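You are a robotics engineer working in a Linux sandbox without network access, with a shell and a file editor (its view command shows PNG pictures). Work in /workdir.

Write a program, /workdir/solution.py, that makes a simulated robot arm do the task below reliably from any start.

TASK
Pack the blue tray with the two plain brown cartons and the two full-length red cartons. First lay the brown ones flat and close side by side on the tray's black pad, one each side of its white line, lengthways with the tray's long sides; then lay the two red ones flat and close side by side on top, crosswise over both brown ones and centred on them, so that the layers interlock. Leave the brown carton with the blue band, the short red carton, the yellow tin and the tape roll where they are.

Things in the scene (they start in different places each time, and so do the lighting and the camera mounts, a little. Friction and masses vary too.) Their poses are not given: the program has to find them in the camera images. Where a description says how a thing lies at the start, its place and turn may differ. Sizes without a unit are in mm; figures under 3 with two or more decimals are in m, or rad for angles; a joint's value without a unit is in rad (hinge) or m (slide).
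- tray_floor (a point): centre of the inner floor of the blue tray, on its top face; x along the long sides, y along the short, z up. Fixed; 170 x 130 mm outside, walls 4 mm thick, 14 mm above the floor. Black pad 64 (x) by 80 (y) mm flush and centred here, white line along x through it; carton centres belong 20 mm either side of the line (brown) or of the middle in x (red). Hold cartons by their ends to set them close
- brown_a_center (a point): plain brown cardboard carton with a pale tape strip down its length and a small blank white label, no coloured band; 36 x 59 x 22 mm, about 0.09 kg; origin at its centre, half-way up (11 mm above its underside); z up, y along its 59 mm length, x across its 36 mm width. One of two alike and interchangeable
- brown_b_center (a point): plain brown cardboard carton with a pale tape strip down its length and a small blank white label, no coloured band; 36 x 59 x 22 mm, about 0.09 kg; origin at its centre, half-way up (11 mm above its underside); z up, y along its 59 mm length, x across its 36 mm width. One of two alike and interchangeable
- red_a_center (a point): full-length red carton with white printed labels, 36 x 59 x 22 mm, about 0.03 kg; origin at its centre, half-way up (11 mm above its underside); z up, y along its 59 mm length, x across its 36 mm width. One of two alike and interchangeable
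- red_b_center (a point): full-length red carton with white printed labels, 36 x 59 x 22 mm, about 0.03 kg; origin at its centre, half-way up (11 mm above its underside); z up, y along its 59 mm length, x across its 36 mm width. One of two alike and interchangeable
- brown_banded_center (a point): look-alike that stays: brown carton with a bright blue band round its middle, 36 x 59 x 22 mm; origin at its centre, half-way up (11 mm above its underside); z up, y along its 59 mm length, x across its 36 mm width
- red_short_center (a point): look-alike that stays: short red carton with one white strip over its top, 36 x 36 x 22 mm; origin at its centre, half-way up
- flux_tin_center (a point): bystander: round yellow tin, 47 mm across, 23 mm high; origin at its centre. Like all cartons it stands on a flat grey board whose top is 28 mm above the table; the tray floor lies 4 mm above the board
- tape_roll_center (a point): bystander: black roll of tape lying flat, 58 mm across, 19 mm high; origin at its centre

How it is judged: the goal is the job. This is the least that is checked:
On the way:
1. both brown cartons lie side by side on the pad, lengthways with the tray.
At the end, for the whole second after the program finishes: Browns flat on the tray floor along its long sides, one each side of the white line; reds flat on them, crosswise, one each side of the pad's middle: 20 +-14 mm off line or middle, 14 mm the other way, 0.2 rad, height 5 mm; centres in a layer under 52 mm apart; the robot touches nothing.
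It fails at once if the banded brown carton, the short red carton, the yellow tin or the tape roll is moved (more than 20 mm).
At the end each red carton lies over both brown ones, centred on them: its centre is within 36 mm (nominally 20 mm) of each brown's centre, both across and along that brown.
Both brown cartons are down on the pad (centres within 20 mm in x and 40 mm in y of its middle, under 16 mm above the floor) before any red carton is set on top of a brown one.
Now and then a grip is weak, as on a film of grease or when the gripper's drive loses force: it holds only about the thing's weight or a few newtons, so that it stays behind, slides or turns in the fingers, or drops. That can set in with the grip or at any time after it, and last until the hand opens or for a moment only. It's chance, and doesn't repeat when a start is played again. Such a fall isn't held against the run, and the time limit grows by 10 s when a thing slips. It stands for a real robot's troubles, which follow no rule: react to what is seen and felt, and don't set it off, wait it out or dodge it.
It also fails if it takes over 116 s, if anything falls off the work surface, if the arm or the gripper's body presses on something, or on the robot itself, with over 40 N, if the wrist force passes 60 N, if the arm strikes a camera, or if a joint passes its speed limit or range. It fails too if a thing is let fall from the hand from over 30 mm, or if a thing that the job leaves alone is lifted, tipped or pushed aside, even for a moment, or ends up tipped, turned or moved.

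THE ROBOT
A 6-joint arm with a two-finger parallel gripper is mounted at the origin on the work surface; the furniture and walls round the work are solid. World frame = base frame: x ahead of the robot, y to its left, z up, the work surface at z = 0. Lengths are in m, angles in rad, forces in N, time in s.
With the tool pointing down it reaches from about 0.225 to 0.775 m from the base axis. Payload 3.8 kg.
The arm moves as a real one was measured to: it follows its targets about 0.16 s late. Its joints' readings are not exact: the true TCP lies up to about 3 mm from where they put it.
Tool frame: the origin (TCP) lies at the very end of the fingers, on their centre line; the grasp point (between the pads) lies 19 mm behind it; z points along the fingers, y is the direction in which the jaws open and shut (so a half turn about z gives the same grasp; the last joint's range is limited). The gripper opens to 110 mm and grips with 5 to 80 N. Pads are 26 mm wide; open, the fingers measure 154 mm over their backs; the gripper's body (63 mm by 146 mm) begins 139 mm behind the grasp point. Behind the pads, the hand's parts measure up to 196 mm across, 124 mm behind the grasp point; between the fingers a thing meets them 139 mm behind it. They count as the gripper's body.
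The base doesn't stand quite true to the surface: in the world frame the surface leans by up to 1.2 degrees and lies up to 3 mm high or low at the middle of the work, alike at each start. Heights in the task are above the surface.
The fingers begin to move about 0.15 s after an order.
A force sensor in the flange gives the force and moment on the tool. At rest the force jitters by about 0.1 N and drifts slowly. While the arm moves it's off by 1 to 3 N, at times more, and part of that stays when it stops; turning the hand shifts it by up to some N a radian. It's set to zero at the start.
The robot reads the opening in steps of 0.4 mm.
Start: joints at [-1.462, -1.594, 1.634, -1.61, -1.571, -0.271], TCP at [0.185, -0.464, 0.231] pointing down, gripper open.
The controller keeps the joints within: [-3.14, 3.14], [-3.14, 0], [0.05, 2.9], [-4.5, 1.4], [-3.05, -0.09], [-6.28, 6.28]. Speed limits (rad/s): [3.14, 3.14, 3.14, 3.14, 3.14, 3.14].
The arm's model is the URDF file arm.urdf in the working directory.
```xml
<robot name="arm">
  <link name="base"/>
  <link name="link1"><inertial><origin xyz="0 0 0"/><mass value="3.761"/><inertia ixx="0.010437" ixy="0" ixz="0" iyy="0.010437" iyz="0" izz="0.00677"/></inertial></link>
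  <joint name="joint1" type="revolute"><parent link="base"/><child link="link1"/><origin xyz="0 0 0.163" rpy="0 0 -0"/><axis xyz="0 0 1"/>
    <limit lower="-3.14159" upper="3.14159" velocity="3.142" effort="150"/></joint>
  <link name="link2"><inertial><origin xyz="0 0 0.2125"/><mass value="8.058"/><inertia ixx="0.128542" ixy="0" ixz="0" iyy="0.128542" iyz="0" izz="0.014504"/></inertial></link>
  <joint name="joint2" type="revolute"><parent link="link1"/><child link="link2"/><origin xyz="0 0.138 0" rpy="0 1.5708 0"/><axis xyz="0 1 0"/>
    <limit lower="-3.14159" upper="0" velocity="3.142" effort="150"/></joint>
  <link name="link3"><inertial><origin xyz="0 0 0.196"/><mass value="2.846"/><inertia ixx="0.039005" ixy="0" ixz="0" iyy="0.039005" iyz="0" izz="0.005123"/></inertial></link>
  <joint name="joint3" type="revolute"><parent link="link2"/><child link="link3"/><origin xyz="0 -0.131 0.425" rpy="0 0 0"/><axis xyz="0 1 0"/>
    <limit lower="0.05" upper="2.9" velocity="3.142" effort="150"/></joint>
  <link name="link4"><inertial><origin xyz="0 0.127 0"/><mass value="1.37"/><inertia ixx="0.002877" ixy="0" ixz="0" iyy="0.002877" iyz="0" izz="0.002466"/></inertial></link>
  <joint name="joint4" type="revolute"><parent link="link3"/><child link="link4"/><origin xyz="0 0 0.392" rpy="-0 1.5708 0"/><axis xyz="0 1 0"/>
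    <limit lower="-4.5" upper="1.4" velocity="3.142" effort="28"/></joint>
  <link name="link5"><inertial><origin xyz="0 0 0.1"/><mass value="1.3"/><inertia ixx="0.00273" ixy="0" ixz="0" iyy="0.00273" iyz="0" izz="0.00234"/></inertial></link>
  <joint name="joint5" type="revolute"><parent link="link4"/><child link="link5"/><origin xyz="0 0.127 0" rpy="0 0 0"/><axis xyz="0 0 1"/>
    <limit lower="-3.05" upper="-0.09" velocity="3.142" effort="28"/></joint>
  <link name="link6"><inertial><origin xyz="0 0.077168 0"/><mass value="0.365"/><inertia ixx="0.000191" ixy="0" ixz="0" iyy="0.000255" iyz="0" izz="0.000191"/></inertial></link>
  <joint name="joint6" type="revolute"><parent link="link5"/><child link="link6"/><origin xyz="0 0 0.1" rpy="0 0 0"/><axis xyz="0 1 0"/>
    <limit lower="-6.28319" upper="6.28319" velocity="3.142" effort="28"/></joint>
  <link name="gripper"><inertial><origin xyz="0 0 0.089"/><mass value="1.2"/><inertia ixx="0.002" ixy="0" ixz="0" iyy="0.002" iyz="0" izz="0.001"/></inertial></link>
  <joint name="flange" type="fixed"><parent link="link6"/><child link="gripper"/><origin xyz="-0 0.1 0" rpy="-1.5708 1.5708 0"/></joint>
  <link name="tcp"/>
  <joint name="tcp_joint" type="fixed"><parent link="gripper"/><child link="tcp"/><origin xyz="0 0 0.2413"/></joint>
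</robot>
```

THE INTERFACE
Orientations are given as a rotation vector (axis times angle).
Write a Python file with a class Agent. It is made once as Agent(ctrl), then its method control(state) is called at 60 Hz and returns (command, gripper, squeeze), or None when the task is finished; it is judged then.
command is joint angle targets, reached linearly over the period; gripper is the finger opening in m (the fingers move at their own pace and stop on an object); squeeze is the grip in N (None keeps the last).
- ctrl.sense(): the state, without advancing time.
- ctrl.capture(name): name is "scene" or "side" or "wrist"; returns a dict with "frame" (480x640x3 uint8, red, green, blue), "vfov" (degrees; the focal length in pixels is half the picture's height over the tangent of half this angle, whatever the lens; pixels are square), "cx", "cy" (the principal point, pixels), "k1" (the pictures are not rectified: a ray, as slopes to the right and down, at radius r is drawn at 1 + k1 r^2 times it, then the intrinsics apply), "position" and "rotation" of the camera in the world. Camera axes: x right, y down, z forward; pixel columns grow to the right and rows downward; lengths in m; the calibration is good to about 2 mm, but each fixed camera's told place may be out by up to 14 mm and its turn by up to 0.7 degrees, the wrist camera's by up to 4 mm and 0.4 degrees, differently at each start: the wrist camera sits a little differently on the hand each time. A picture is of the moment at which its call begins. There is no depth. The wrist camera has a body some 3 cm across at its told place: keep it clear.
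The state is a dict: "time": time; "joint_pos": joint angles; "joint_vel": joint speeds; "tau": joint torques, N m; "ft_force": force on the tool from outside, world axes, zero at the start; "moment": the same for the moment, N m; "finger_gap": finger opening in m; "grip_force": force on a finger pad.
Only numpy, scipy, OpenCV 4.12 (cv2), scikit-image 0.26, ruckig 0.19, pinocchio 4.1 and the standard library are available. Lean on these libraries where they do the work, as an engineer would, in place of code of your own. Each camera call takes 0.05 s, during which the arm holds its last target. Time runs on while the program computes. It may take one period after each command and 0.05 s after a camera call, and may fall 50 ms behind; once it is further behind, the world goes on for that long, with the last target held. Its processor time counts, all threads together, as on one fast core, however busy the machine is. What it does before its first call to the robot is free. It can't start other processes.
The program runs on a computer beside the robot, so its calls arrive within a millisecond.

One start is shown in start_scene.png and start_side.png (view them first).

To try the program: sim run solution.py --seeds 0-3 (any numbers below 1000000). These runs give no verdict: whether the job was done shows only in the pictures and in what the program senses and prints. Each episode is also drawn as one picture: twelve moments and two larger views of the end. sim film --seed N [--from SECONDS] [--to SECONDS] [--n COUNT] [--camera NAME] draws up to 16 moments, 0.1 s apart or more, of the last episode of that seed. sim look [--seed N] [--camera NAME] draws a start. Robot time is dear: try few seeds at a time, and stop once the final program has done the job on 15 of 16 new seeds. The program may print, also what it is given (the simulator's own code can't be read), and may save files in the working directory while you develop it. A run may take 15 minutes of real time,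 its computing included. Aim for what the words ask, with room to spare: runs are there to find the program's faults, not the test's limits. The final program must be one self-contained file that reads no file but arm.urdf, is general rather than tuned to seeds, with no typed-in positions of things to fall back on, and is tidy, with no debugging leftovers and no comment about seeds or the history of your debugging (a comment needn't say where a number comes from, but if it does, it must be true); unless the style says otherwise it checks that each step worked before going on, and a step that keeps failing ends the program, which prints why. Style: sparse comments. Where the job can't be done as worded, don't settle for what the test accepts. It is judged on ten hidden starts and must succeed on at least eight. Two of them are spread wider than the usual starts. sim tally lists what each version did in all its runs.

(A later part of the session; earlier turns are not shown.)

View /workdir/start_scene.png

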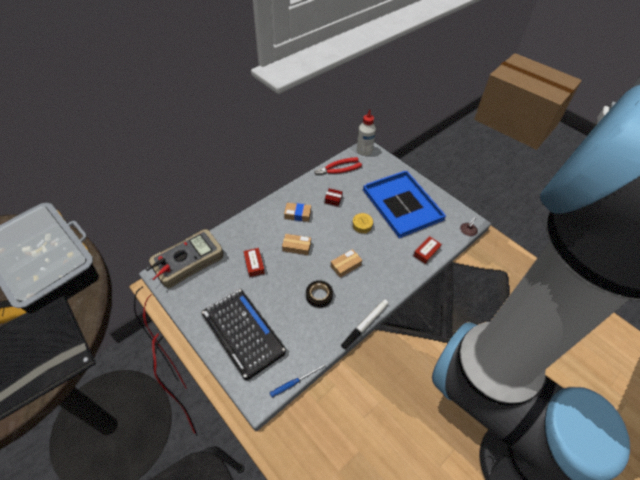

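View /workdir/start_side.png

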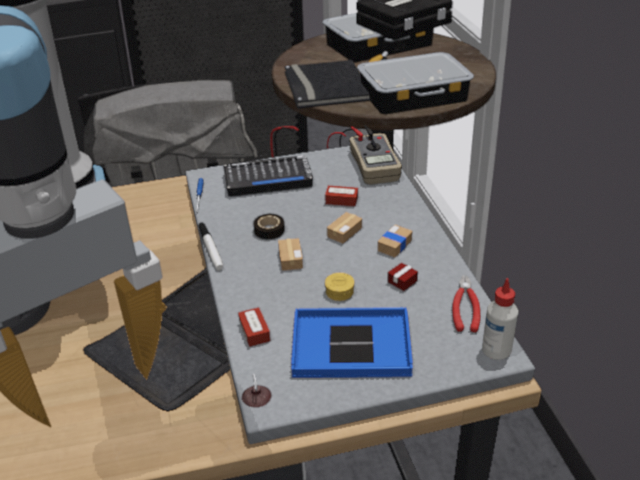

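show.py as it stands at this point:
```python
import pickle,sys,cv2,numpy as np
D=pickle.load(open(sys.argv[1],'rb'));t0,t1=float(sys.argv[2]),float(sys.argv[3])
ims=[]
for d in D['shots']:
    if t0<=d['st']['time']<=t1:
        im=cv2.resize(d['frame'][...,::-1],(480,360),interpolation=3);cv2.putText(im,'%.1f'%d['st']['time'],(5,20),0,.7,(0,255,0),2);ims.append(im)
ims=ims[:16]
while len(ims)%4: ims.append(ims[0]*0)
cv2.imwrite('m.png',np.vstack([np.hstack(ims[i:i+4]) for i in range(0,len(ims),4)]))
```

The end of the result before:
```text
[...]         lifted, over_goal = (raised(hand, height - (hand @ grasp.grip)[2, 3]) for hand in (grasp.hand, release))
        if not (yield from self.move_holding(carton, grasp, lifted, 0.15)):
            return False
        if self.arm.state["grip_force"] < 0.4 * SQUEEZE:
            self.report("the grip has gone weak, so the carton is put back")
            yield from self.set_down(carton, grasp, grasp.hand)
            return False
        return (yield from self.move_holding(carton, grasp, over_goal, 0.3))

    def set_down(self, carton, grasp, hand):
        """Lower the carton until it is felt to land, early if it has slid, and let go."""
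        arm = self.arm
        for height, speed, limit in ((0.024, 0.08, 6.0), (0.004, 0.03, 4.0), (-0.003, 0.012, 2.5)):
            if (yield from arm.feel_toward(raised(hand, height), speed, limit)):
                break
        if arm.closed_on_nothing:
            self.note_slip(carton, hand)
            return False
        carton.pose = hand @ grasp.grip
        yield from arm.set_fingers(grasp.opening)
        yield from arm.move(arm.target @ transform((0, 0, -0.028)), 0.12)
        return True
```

View /workdir/pics/film_20_10.png

```bash
cd /workdir; wc -l solution.py; sed -n '1,/^class Agent/p' solution.py | head -c 29000
```

```bash
cd /workdir; python3 show.py data/r2745177433.pkl 17 90
```

View /workdir/m.png

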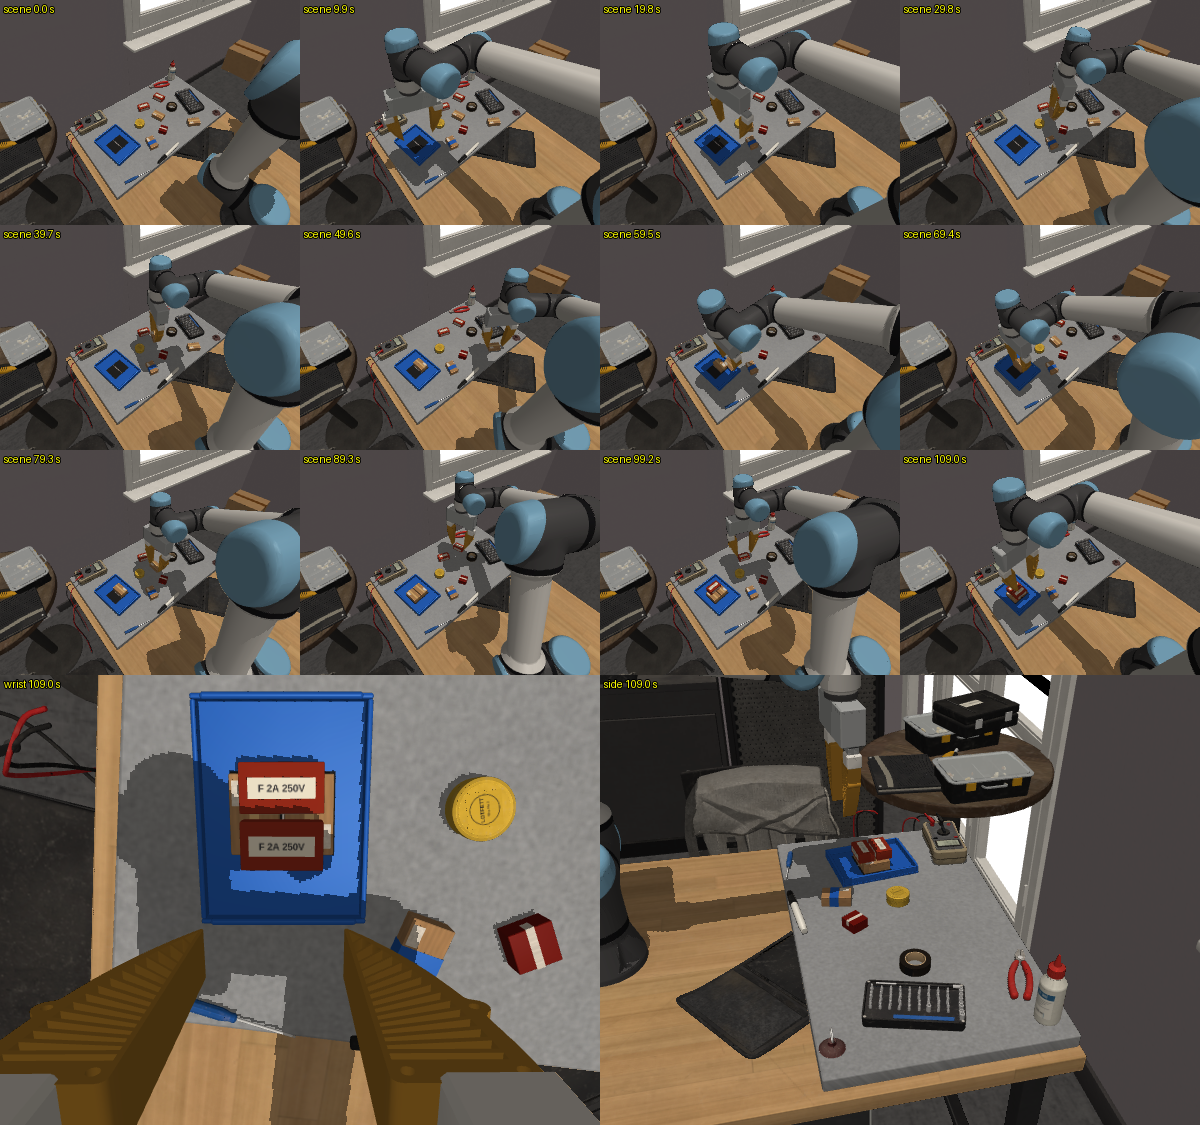

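```text
1156 solution.py
"""Pack two brown and two red cartons into the blue tray in interlocking layers.

The wrist camera surveys the board and is calibrated against the fingertips and the things
seen. A look-plan-act loop then moves one carton at a time until all four are seen in place.
Poses are 4x4 matrices in the board frame, whose z = 0 is the board's top.
"""
import itertools
import os
from dataclasses import dataclass
from functools import cached_property

import cv2
import numpy as np
import pinocchio as pin
from ruckig import InputParameter, Ruckig, Synchronization, Trajectory
from scipy.optimize import least_squares
from scipy.spatial import cKDTree
from scipy.spatial.transform import Rotation

cv2.setNumThreads(1)

DT = 1 / 60
BOARD_HEIGHT = 0.028
CARTON = np.array([0.036, 0.059, 0.022])
RED_BODY = np.array([0.034, 0.058, 0.022])  # the part of a red carton that shows red
SHORT_BODY = np.array([0.035, 0.035, 0.022])
PAD = np.array([0.064, 0.080, 0.0])
TRAY = np.array([0.170, 0.130, 0.018])
TRAY_FLOOR = 0.004
TRAY_WALL = 0.004
SLOT_OFFSET = 0.020
LEAST_GAP = 0.003
MOST_EASING = 0.006
CLUTTER_HEIGHT = 0.024

FULL_OPEN = 0.110
FINGER_HALF_WIDTH = 0.013
FINGER_DEPTHS = [0.0, 0.020, 0.040, 0.090, 0.130]
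FINGER_THICKNESS = [0.003, 0.013, 0.022, 0.039, 0.042]
SQUEEZE = 18.0
JOINT_SPEED = 2.4
HAND_DOWN = np.diag([-1.0, 1.0, -1.0, 1.0])

SURVEY = [(0.43, -0.22), (0.43, -0.05), (0.43, 0.12), (0.59, 0.12), (0.59, -0.05), (0.59, -0.22)]
MIDDLE = np.append(np.mean(SURVEY, axis=0), 0.0)
SURVEY_HEIGHT = 0.25
LOOK_HEIGHT = 0.15
CARRY_CLEARANCE = 0.022
MAX_SETBACKS = 8
TIME_LIMIT = 116.0
TIME_PER_MOVE = 12.0

BOX_CORNERS = np.array(list(itertools.product((-0.5, 0.5), repeat=3)))
inv = np.linalg.inv


class Failure(Exception):
    """The job cannot go on."""


def transform(position=(0, 0, 0), rotvec=(0, 0, 0)):
    pose = np.eye(4)
    pose[:3, :3] = pin.exp3(np.asarray(rotvec, float))
    pose[:3, 3] = position
    return pose


def flat(x, y, z, yaw):
    return transform((x, y, z), (0, 0, yaw))


def apply(pose, points):
    return np.asarray(points) @ pose[:3, :3].T + pose[:3, 3]


def yaw_of(pose):
    return np.arctan2(-pose[0, 1], pose[1, 1])


def half_turn_wrap(angle):
    return (angle + np.pi / 2) % np.pi - np.pi / 2


def hand_down(x, y, z, yaw):
    return flat(x, y, z, yaw) @ HAND_DOWN


def raised(pose, height):
    return transform((0, 0, height)) @ pose


def at_height(pose, z):
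    return raised(pose, z - pose[2, 3])


def box_points(pose, size, step=0.003):
    """Points on the faces of a box."""
    axes = [np.linspace(-s / 2, s / 2, int(s / step) + 2) for s in size]
    grid = np.stack(np.meshgrid(*axes), -1).reshape(-1, 3)
    return apply(pose, grid[np.isclose(np.abs(grid), size / 2).any(axis=1)])


@dataclass(eq=False)
class Thing:
    colour: str
    size: np.ndarray
    pose: np.ndarray

    @property
    def centre(self):
        return self.pose[:3, 3]

    @property
    def corners(self):
        return apply(self.pose, BOX_CORNERS * self.size)

    @property
    def is_flat(self):
        return abs(self.pose[2, 2]) > np.cos(0.08)

    @property
    def is_level(self):
        """Whether it rests squarely on any one of its faces."""
        return np.abs(self.pose[2, :3]).max() > np.cos(0.08)


# ---------------------------------------------------------------- pictures

def disc(diameter):
    return cv2.getStructuringElement(cv2.MORPH_ELLIPSE, (int(diameter) | 1,) * 2)


def outer_contours(mask):
    return cv2.findContours(mask, cv2.RETR_EXTERNAL, cv2.CHAIN_APPROX_NONE)[0]


def filled(contours, shape):
    return cv2.drawContours(np.zeros(shape, np.uint8), contours, -1, 1, cv2.FILLED)


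def without_notches(contour, width):
    """The contour with its dents narrower than width bridged, such as a label at an edge makes."""
    hull = cv2.convexHull(contour)
    dented = np.array([cv2.pointPolygonTest(hull, point, True) > 2.5 for point in contour[:, 0].tolist()])
    first = np.argmin(dented)
    contour, dented = np.roll(contour, -first, axis=0), np.roll(dented, -first)
    for start, stop in np.flatnonzero(np.diff(dented, append=False)).reshape(-1, 2):
        if np.linalg.norm(contour[start] - contour[stop]) > width:
            dented[start:stop + 1] = False
    return contour[~dented]


def outside_distance(points, polygon):
    """Distance of points beyond the sides of a convex polygon, negative inside."""
    sides = np.roll(polygon, -1, axis=0) - polygon
    normals = sides[:, ::-1] * (1, -1) / (np.hypot(*sides.T)[:, None] + 1e-12)
    return (points @ normals.T - (polygon * normals).sum(axis=1)).max(axis=1)


def convex(points):
    return points[cv2.convexHull(points.astype(np.float32), returnPoints=False)[:, 0]]


class Rig:
    """Where the camera sits on the hand, and where the board lies in the base frame."""

    def __init__(self):
        self.told_mount = None
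        self.set(np.zeros(9))

    def set(self, params):
        self.params = np.array(params)
        self.mount_error = transform(params[:3], params[3:6])
        self.board = (transform(MIDDLE + (0, 0, BOARD_HEIGHT + params[6]), (*params[7:9], 0))
                      @ transform(-MIDDLE))

    @property
    def mount(self):
        return self.told_mount @ self.mount_error


class View:
    """One wrist picture, split by colour."""

    def __init__(self, rig, shot, hand, gap):
        self.rig, self.hand, self.gap = rig, hand, gap
        frame = shot["frame"]
        self.shape = frame.shape[:2]
        self.focal = self.shape[0] / 2 / np.tan(np.radians(shot["vfov"]) / 2)
        self.principal = np.array([shot["cx"], shot["cy"]])
        self.k1 = shot["k1"]
        if rig.told_mount is None:
            rig.told_mount = inv(hand) @ transform(shot["position"], shot["rotation"])
        self.picture = self._balanced(frame)
        self.masks = self._segment(self.picture)
        self._regions = {}

    @staticmethod
    def _balanced(frame):
        """The picture scaled so that the lit grey board has the value 1 in each channel."""
        sample = frame[::6, ::6].reshape(-1, 3).astype(np.float32)
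        grey = sample[np.ptp(sample, axis=1) <= 0.2 * sample.max(axis=1)]
        board = np.median(grey[grey[:, 1] >= np.percentile(grey[:, 1], 70)], axis=0)
        return frame.astype(np.float32) / board

    @staticmethod
    def _segment(picture):
        hue, sat, val = cv2.split(cv2.cvtColor(picture, cv2.COLOR_RGB2HSV))
        chroma = sat * val
        warm = (chroma > 0.09) & (hue > 20) & (hue < 75)
        yellow = (hue > 38) & (sat > 0.6)
        masks = {
            "brown": warm & ~yellow & ((sat > 0.26) | (val > 1.05) & (sat > 0.15)),
            "red": (chroma > 0.09) & ((hue <= 20) | (hue > 340)) & (sat > 0.35),
            "blue": (chroma > 0.25) & (hue > 185) & (hue < 245) & (sat > 0.38),
            "board": (sat < 0.2) & (val > 0.3) & (cv2.morphologyEx(val, cv2.MORPH_GRADIENT, disc(3)) < 0.3 * val),
        }
        masks = {name: cv2.medianBlur(mask.astype(np.uint8), 3) for name, mask in masks.items()}
        masks["brown"] = cv2.morphologyEx(masks["brown"], cv2.MORPH_OPEN, disc(3))
        masks["banded"] = masks["brown"] | masks["blue"]
        return masks

    @property
    def camera(self):
        return inv(self.rig.board) @ self.hand @ self.rig.mount

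    def pixels(self, in_camera):
        slopes = in_camera[:, :2] / in_camera[:, 2:]
        bent = slopes * (1 + self.k1 * (slopes ** 2).sum(axis=1, keepdims=True))
        return self.principal + self.focal * bent

    def project(self, points):
        return self.pixels(apply(inv(self.camera), points))

    def back_project(self, pixels, z):
        slopes = (np.atleast_2d(pixels) - self.principal) / self.focal
        slopes = slopes / (1 + self.k1 * (slopes ** 2).sum(axis=1, keepdims=True))
        camera = self.camera
        rays = np.column_stack([slopes, np.ones(len(slopes))]) @ camera[:3, :3].T
        return camera[:3, 3] + rays * (z - camera[2, 3]) / rays[:, 2:]

    @cached_property
    def hidden(self):
        """The picture's rim and the part that the fingers cover."""
        mask = np.ones(self.shape, np.uint8)
        mask[1:-1, 1:-1] = 0
        for side in (1, -1):
            points = [(x * (FINGER_HALF_WIDTH + 0.03 * depth), side * (self.gap / 2 + y), -depth)
                      for depth, thickness in zip(FINGER_DEPTHS, FINGER_THICKNESS)
                      for x in (1, -1) for y in (0, thickness + 0.1 * depth)]
            pixels = self.pixels(apply(inv(self.rig.mount), points))
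            cv2.fillConvexPoly(mask, cv2.convexHull(np.round(pixels).astype(np.int32)), 1)
        return cv2.dilate(mask, disc(9))

    def region(self, colour):
        """Carton-sized patches of a colour with their tape and labels filled in: mask, contours."""
        if colour not in self._regions:
            scale = self.focal / (self.camera[2, 3] - CARTON[2])
            raw = self.masks[colour] & (1 - cv2.erode(self.hidden, disc(3)))
            count, labels, stats, _ = cv2.connectedComponentsWithStats(raw)
            for label in range(1, count):
                if stats[label, 2:4].max() > 0.19 * scale or stats[label, 4] < 12:
                    raw[labels == label] = 0
            contours = outer_contours(cv2.morphologyEx(raw, cv2.MORPH_CLOSE, disc(0.011 * scale)))
            contours = [without_notches(contour, 0.022 * scale) for contour in contours]
            self._regions[colour] = filled(contours, self.shape), contours
        return self._regions[colour]

    def edge_points(self, colour):
        """Outline pixels of a colour, except where something may be in front of it."""
        contours = self.region(colour)[1]
        if not contours:
            return np.zeros((0, 2))
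        points = np.vstack(contours)[::2, 0]
        usable = (self.masks[colour] > 0) & (self.hidden == 0)
        if colour == "brown":
            usable &= cv2.dilate(self.masks["red"], disc(7)) == 0
        return points[usable[points[:, 1], points[:, 0]]].astype(float)

    def outlines(self, pose, size):
        """Polygons of a box's whole silhouette and of its uppermost face."""
        corners = self.project(apply(pose, BOX_CORNERS * size))
        axis = np.argmax(np.abs(pose[2, :3]))
        return convex(corners), convex(corners[BOX_CORNERS[:, axis] * pose[2, axis] > 0])

    def silhouette(self, thing, top_only=False):
        outline = np.round(self.outlines(thing.pose, thing.size)[top_only] * 16).astype(np.int32)
        return cv2.fillConvexPoly(np.zeros(self.shape, np.uint8), outline, 1, shift=4)

    def edge_error(self, points, pose, size):
        """How far outline pixels lie outside a box's picture, whose shaded sides may not show."""
        whole, top = (outside_distance(points, polygon) + 0.5 for polygon in self.outlines(pose, size))
        return np.where(np.abs(whole) <= np.abs(top), whole, top)

    def colours_at(self, pixels):
        return cv2.remap(self.picture, pixels[None].astype(np.float32), None, cv2.INTER_LINEAR)[0]

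    def rim_contrast(self, thing):
        """Points round the thing's uppermost face, and whether the colour steps at each."""
        polygon = self.outlines(thing.pose, thing.size)[1]
        sides = np.roll(polygon, -1, axis=0) - polygon
        along = np.linspace(0.06, 0.94, 12)[:, None, None]
        points = (polygon + along * sides).reshape(-1, 2)
        across = np.tile(2 * sides[:, ::-1] * (1, -1) / np.hypot(*sides.T)[:, None], (len(along), 1))
        ratio = (self.colours_at(points + across) + 0.1) / (self.colours_at(points - across) + 0.1)
        return points, np.abs(np.log(ratio)).max(axis=1) > 0.12

    def shows(self, thing):
        outline = self.outlines(thing.pose, thing.size)[0]
        if outline.min() < 3 or (outline > np.array(self.shape[::-1]) - 4).any():
            return False
        return self.hidden[self.silhouette(thing) > 0].mean() < 0.02


# ---------------------------------------------------------------- fitting boxes to pictures

def rectangle_of(view, pixels, z):
    """Centre, short side, long side and yaw (long side along y) of an outline at height z."""
    ground = view.back_project(pixels, z)[:, :2]
    centre, sides, angle = cv2.minAreaRect((ground * 1000).astype(np.float32))
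    yaw = np.radians(angle) + (np.pi / 2 if sides[0] > sides[1] else 0)
    return np.array(centre) / 1000, min(sides) / 1000, max(sides) / 1000, yaw


def slid(pose, p):
    return transform(pose[:3, 3] + (p[0], p[1], 0), (0, 0, p[2])) @ transform(-pose[:3, 3]) @ pose


def tumbled(pose, p):
    return pose @ transform(p[:3], p[3:])


# How a pose may change, and how far it is expected to in each freedom.
SLIDE = slid, np.array([0.01, 0.01, 0.2])
TUMBLE = tumbled, np.array([0.03, 0.03, 0.03, 1.0, 1.0, 1.0])


def softened(errors, scale):
    """Residuals whose squares grow only linearly beyond scale, so that outliers count for little."""
    return errors / (1 + (errors / scale) ** 2) ** 0.25


def fit_box(pose, size, edges, freedom, softness=1.0):
    """The pose near the given one whose outline runs through edges, a list of (view, pixels)."""
    change, spread = freedom

    def residuals(p):
        moved = change(pose, p * spread)
        errors = np.concatenate([view.edge_error(points, moved, size) for view, points in edges])
        return np.concatenate([softened(errors, softness), p])

    best = least_squares(residuals, np.zeros(len(spread)), ftol=1e-3, xtol=1e-3, max_nfev=20)
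    return change(pose, best.x * spread)


def looks_like(other, thing):
    return other.colour == thing.colour or (other.colour, thing.colour) == ("banded", "brown")


def own_edges(thing, views, others, gate):
    """Outline pixels within gate of the thing that no other thing explains."""
    edges = []
    for view in views:
        points = view.edge_points(thing.colour)
        error = np.abs(view.edge_error(points, thing.pose, thing.size))
        keep = error < gate
        for other in others:
            if looks_like(other, thing):
                keep &= np.abs(view.edge_error(points, other.pose, other.size)) > np.minimum(error, 4)
        edges.append((view, points[keep]))
    return edges


def outline_share(thing, edges):
    errors = np.concatenate([view.edge_error(points, thing.pose, thing.size) for view, points in edges])
    return np.mean(1 / (1 + (errors / 2.5) ** 4)) if len(errors) >= 20 else 0.0


def face_shares(thing, views, others):
    """Shares of the uncovered top face that have the right colour, and of its rim that show."""
    coloured, steps = [], []
    for view in views:
        covered = view.hidden.copy()
        for other in others:
            if other.centre[2] > thing.centre[2] + 0.004:
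                covered |= view.silhouette(other)
        coloured.append(view.region(thing.colour)[0][view.silhouette(thing, True) > covered])
        points, step = view.rim_contrast(thing)
        columns, rows = np.clip(points, 0, np.array(view.shape[::-1]) - 1).astype(int).T
        steps.append(step[covered[rows, columns] == 0])
    return [part.sum() / max(part.size, 1) for part in map(np.concatenate, (coloured, steps))]


def overlap_depth(a, b):
    """How deep two boxes cut into each other, by separating axes; negative if they are apart."""
    axes = np.vstack([a.pose[:3, :3].T, b.pose[:3, :3].T,
                      np.cross(a.pose[:3, :3].T[:, None], b.pose[:3, :3].T).reshape(-1, 3)])
    lengths = np.linalg.norm(axes, axis=1)
    axes = axes[lengths > 0.05] / lengths[lengths > 0.05, None]
    reach = sum(np.abs(axes @ box.pose[:3, :3]) @ box.size / 2 for box in (a, b))
    return (reach - np.abs(axes @ (a.centre - b.centre))).min()


def refit(thing, views, others, freedom):
    fitted = Thing(thing.colour, thing.size, thing.pose)
    for gate in (18, 6):
        fitted.pose = fit_box(fitted.pose, thing.size, own_edges(fitted, views, others, gate), freedom)
    return fitted


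def top_side_out(thing, views):
    """The pose, turned over if need be so that its z points out of the face with tape or label."""
    facing = [thing.pose[:3, 2] @ (view.camera[:3, 3] - thing.centre) for view in views]
    best = np.argmax(np.abs(facing))
    view, side = views[best], np.sign(facing[best])
    face = [(x, y, side * CARTON[2] / 2)
            for x in np.linspace(-0.014, 0.014, 11) for y in np.linspace(-0.025, 0.025, 15)]
    colours = view.colours_at(view.project(apply(thing.pose, face)))
    plain, pale = np.percentile(colours[:, 1:].sum(axis=1) / (colours[:, 0] + 0.01), (30, 95))
    marked = pale > plain + 0.2
    return thing.pose if marked == (side > 0) else thing.pose @ transform(rotvec=(0, np.pi, 0))


def cartons_in(view, colour, size):
    """Free-standing cartons lying flat on the board: (thing, view, outline pixels)."""
    for contour in view.region(colour)[1]:
        points = contour[:, 0]
        if len(points) < 60 or view.hidden[points[:, 1], points[:, 0]].any():
            continue
        centre, width, length, yaw = rectangle_of(view, points, size[2] / 2)
        if not (-0.004 < width - size[0] < 0.022 and -0.004 < length - size[1] < 0.022):
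            continue
        points = points[view.masks[colour][points[:, 1], points[:, 0]] > 0][::3].astype(float)
        thing = Thing(colour, size, fit_box(flat(*centre, size[2] / 2, yaw), size, [(view, points)], SLIDE))
        whole, top = view.silhouette(thing), view.silhouette(thing, True)
        patch = filled([contour], view.shape)
        overlap = (whole & patch).sum() / (top | patch).sum()
        blue = view.masks["blue"][top > 0].mean()
        if overlap > 0.87 and (blue > 0.12) == (colour == "banded"):
            yield thing, view, points


def pads_in(view):
    """Pad-sized holes in the blue, with x along the pad's short side: (thing, view, pixels)."""
    contours, tree = cv2.findContours(view.masks["blue"], cv2.RETR_CCOMP, cv2.CHAIN_APPROX_NONE)
    for index, contour in enumerate(contours):
        if tree[0, index, 3] < 0 or len(contour) < 100:
            continue
        points = contour[::4, 0].astype(float)
        outward = points - points.mean(axis=0)
        points -= outward / np.hypot(*outward.T)[:, None]
        centre, width, length, yaw = rectangle_of(view, points, TRAY_FLOOR)
        if abs(width - PAD[0]) < 0.007 and abs(length - PAD[1]) < 0.007:
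            yield Thing("pad", PAD, flat(*centre, TRAY_FLOOR, half_turn_wrap(yaw))), view, points


def merge_sightings(sightings):
    """Group sightings of the same thing: (thing, edges), the most often seen first."""
    groups = []
    for thing, view, points in sightings:
        for known, edges in groups:
            if np.linalg.norm(known.centre - thing.centre) < 0.02:
                edges.append((view, points))
                break
        else:
            groups.append((thing, [(view, points)]))
    return sorted(groups, key=lambda group: -len(group[1]))


def things_in(views):
    """Groups of sightings of the pad, of the four cartons to pack, and of the two look-alikes."""
    def cartons(colour, size, count):
        return merge_sightings(s for view in views for s in cartons_in(view, colour, size))[:count]

    return (merge_sightings(s for view in views for s in pads_in(view))[:1],
            cartons("brown", CARTON, 2) + cartons("red", RED_BODY, 2),
            cartons("banded", CARTON, 1) + cartons("red", SHORT_BODY, 1))


def fingertips(views):
    """Inner corners of the fingertips that can be made out: in the hand's frame, and as pixels.

    The fingers are the only warm-coloured things that keep their place from picture to picture.
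    """
    def expected(points):
        return views[0].pixels(apply(inv(views[0].rig.told_mount), points))

    warmth = np.sort([view.picture[..., 0] - view.picture[..., 2] for view in views], axis=0)[1]
    warmth = cv2.medianBlur(warmth, 3)
    half_gap = np.median([view.gap for view in views]) / 2
    reach = 25
    corners, pixels = np.zeros((0, 3)), np.zeros((0, 2))
    for side in (1, -1):
        tip = np.array([(x, side * half_gap, 0) for x in (-FINGER_HALF_WIDTH, FINGER_HALF_WIDTH)])
        column, row = expected([(0, side * half_gap, -0.025)])[0].astype(int)
        mask = (warmth > 0.45 * np.median(warmth[row - 5:row + 6, column - 5:column + 6])).astype(np.uint8)
        mask[int(expected(tip)[1, 1]) + reach:] = 0
        for contour in outer_contours(mask):
            if cv2.pointPolygonTest(contour, (int(column), int(row)), False) > 0:
                points = contour[:, 0]
                seen = [points[np.argmax(points @ (side, -1))] + (0.7 * side, -0.7),
                        points[np.argmax(points @ (side, 0.2))] + (0.7 * side, 0)]
                shifts = seen - expected(tip)
                if np.abs(shifts).max() < reach and np.ptp(shifts, axis=0).max() < 6:
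                    corners, pixels = np.vstack([corners, tip]), np.vstack([pixels, seen])
    return corners, pixels


def calibrate(rig, views, groups):
    """Adjust the camera mount, the board's plane and the things' poses to all pictures at once."""
    corners, tips = fingertips(views)
    spread = np.concatenate([[0.003] * 3, [0.004] * 3, [0.003, 0.015, 0.015],
                             np.tile(SLIDE[1], len(groups))])
    start = np.concatenate([rig.params, np.zeros(3 * len(groups))]) / spread

    def residuals(scaled):
        p = scaled * spread
        rig.set(p[:9])
        errors = (views[0].pixels(apply(inv(rig.mount), corners)) - tips).ravel()
        parts = [scaled[:9], 2 * softened(errors, 1.5)]
        for (thing, edges), change in zip(groups, p[9:].reshape(-1, 3)):
            pose = slid(thing.pose, change)
            for view, points in edges:
                errors = view.edge_error(points, pose, thing.size)
                parts.append(softened(errors, 1.0) * 4 / np.sqrt(len(points)))
        return np.concatenate(parts)

    p = least_squares(residuals, start, ftol=1e-3, max_nfev=8).x * spread
    rig.set(p[:9])
    for (thing, _), change in zip(groups, p[9:].reshape(-1, 3)):
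        thing.pose = slid(thing.pose, change)


def unexplained_patches(thing, views, others):
    """Patches of the thing's colour that nothing else explains: (centre, yaw, view, edge pixels)."""
    for view in views:
        mask = view.region(thing.colour)[0].copy()
        for other in others:
            if looks_like(other, thing):
                mask[cv2.dilate(view.silhouette(other), disc(5)) > 0] = 0
        points = view.edge_points(thing.colour)
        columns, rows = points.astype(int).T
        for contour in outer_contours(cv2.morphologyEx(mask, cv2.MORPH_OPEN, disc(7))):
            centre, width, length, yaw = rectangle_of(view, contour[:, 0], CARTON[2])
            if width > 0.006 and 0.028 < length < 0.11:
                near = cv2.dilate(filled([contour], view.shape), disc(7))[rows, columns] > 0
                if near.sum() >= 10:
                    yield centre, yaw, view, points[near][::2]


def best_pose(thing, patches, views, others, floor):
    """The likeliest pose for patches that show one carton, and its score between 0 and 1."""
    edges = [(view, points) for _, _, view, points in patches]
    centre = np.mean([patch[0] for patch in patches], axis=0)
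    main_yaw = max(patches, key=lambda patch: len(patch[3]))[1]

    def fitted(pose, freedom):
        return Thing(thing.colour, thing.size, fit_box(pose, thing.size, edges, freedom, softness=2.0))

    def score(guess):
        lowest = guess.corners[:, 2].min() - floor(guess)
        misfit = max([0.0, -lowest, lowest - 2 * CARTON[2]]
                     + [overlap_depth(guess, other) / 2 for other in others])
        coloured, rim = face_shares(guess, views, others)
        return outline_share(guess, edges) * coloured * (0.6 + 0.4 * rim) / (1 + (misfit / 0.004) ** 2)

    yaws = (main_yaw, main_yaw + np.pi / 2)
    ground = floor(Thing(thing.colour, thing.size, flat(*centre, 0, 0)))
    level = [fitted(flat(*centre, ground + layer * CARTON[2], yaw), SLIDE)
             for layer in (0.5, 1.5, 2.5) for yaw in yaws]
    best_level = max(level, key=score)
    level_score = score(best_level)
    if level_score > 0.9:
        return refit(best_level, views, others, SLIDE).pose, level_score

    turns = [(0, 0.6, 0), (0, -0.6, 0), (0.5, 0, 0), (-0.5, 0, 0), (0, np.pi / 2, 0), (np.pi / 2, 0, 0)]
    starts = [flat(*centre, best_level.centre[2] + 0.004, yaw) @ transform(rotvec=turn)
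              for yaw in yaws for turn in turns]
    starts += [best_level.pose @ transform(rotvec=turn) for turn in [(0, 0, 0)] + turns[:5]]
    best_free = max((fitted(start, TUMBLE) for start in starts), key=score)
    if level_score > 0.94 * score(best_free):
        return refit(best_level, views, others, SLIDE).pose, level_score
    return refit(best_free, views, others, TUMBLE).pose, score(best_free)


def search(thing, views, others, floor):
    """Find a carton lying any way up, starting where it was last known. None if it is not seen."""
    patches = sorted(unexplained_patches(thing, views, others),
                     key=lambda patch: np.linalg.norm(patch[0] - thing.centre[:2]))
    best, best_score = None, 0.45
    while patches and best_score < 0.65:
        near = [np.linalg.norm(patch[0] - patches[0][0]) < 0.04 for patch in patches]
        group = list(itertools.compress(patches, near))
        patches = [patch for patch, taken in zip(patches, near) if not taken]
        seen_in = [view for view in views if any(view is patch[2] for patch in group)]
        if len(seen_in) < 2:
            continue
        pose, score = best_pose(thing, group, seen_in, others, floor)
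        if score > best_score:
            best, best_score = pose, score
    return best


def map_clutter(views, known):
    """Points at the top of whatever stands on the board, apart from the known boxes."""
    low, high = np.min(SURVEY, axis=0) - (0.14, 0.2), np.max(SURVEY, axis=0) + (0.2, 0.2)
    xs, ys = np.meshgrid(*(np.arange(a, b, 0.002) for a, b in zip(low, high)))
    cells = np.column_stack([xs.ravel(), ys.ravel(), np.full(xs.size, CLUTTER_HEIGHT / 2)])
    free = np.zeros(xs.shape, np.uint8)
    for view in views:
        other = cv2.morphologyEx(1 - view.masks["board"], cv2.MORPH_CLOSE, disc(13))
        clear = ((other | view.hidden) == 0).astype(np.uint8)
        pixels = view.project(cells).reshape(*xs.shape, 2).astype(np.float32)
        free |= cv2.remap(clear, pixels, None, cv2.INTER_NEAREST)
    taken = cv2.morphologyEx(1 - free, cv2.MORPH_CLOSE, disc(5))
    for pose, size in known:
        inside = (np.abs(apply(inv(pose), cells)[:, :2]) < size[:2] / 2 + 0.005).all(axis=1)
        taken[inside.reshape(xs.shape)] = 0
    taken = cv2.morphologyEx(taken, cv2.MORPH_OPEN, disc(3))
    return cells[taken.ravel() > 0] + (0, 0, CLUTTER_HEIGHT / 2)


# ---------------------------------------------------------------- the arm

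class Arm:
    """Straight-line moves of the hand. Motions are generators that yield once per period."""

    def __init__(self, rig):
        here = os.path.join(os.path.dirname(os.path.abspath(__file__)), "arm.urdf")
        self.model = pin.buildModelFromUrdf(here if os.path.exists(here) else "arm.urdf")
        self.data = self.model.createData()
        self.tcp = self.model.getFrameId("tcp")
        self.rig = rig
        self.state = None
        self.joints = None
        self.opening = FULL_OPEN

    def forward(self, joints):
        pin.framesForwardKinematics(self.model, self.data, joints)
        return self.data.oMf[self.tcp].homogeneous.copy()

    def inverse(self, pose, joints):
        goal = self.rig.board @ pose
        for _ in range(30):
            error = pin.log6(pin.SE3(inv(self.forward(joints)) @ goal)).vector
            if np.abs(error).max() < 1e-6:
                inside = ((joints > self.model.lowerPositionLimit + 0.1)
                          & (joints < self.model.upperPositionLimit - 0.1))
                return joints if inside.all() else None
            jacobian = pin.computeFrameJacobian(self.model, self.data, joints, self.tcp)
            step = np.linalg.lstsq(jacobian, error, rcond=None)[0]
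            joints = joints + step * min(1.0, 0.4 / np.abs(step).max())
        return None

    def reaches(self, pose):
        """Whether the pose can be had with the arm neither stretched out nor folded up."""
        joints = self.inverse(pose, self.joints)
        return joints is not None and 0.5 < joints[2] < 2.5 and -2.5 < joints[4] < -0.6

    @property
    def target(self):
        return inv(self.rig.board) @ self.forward(self.joints)

    @property
    def pose(self):
        return inv(self.rig.board) @ self.forward(self.state["joint_pos"])

    @staticmethod
    def _coordinates(pose):
        return np.append(pose[:3, 3], Rotation.from_matrix((pose @ HAND_DOWN)[:3, :3]).as_euler("ZYX"))

    def _joints_at(self, path, time):
        point = path.at_time(min(time, path.duration))[0]
        pose = tran
```

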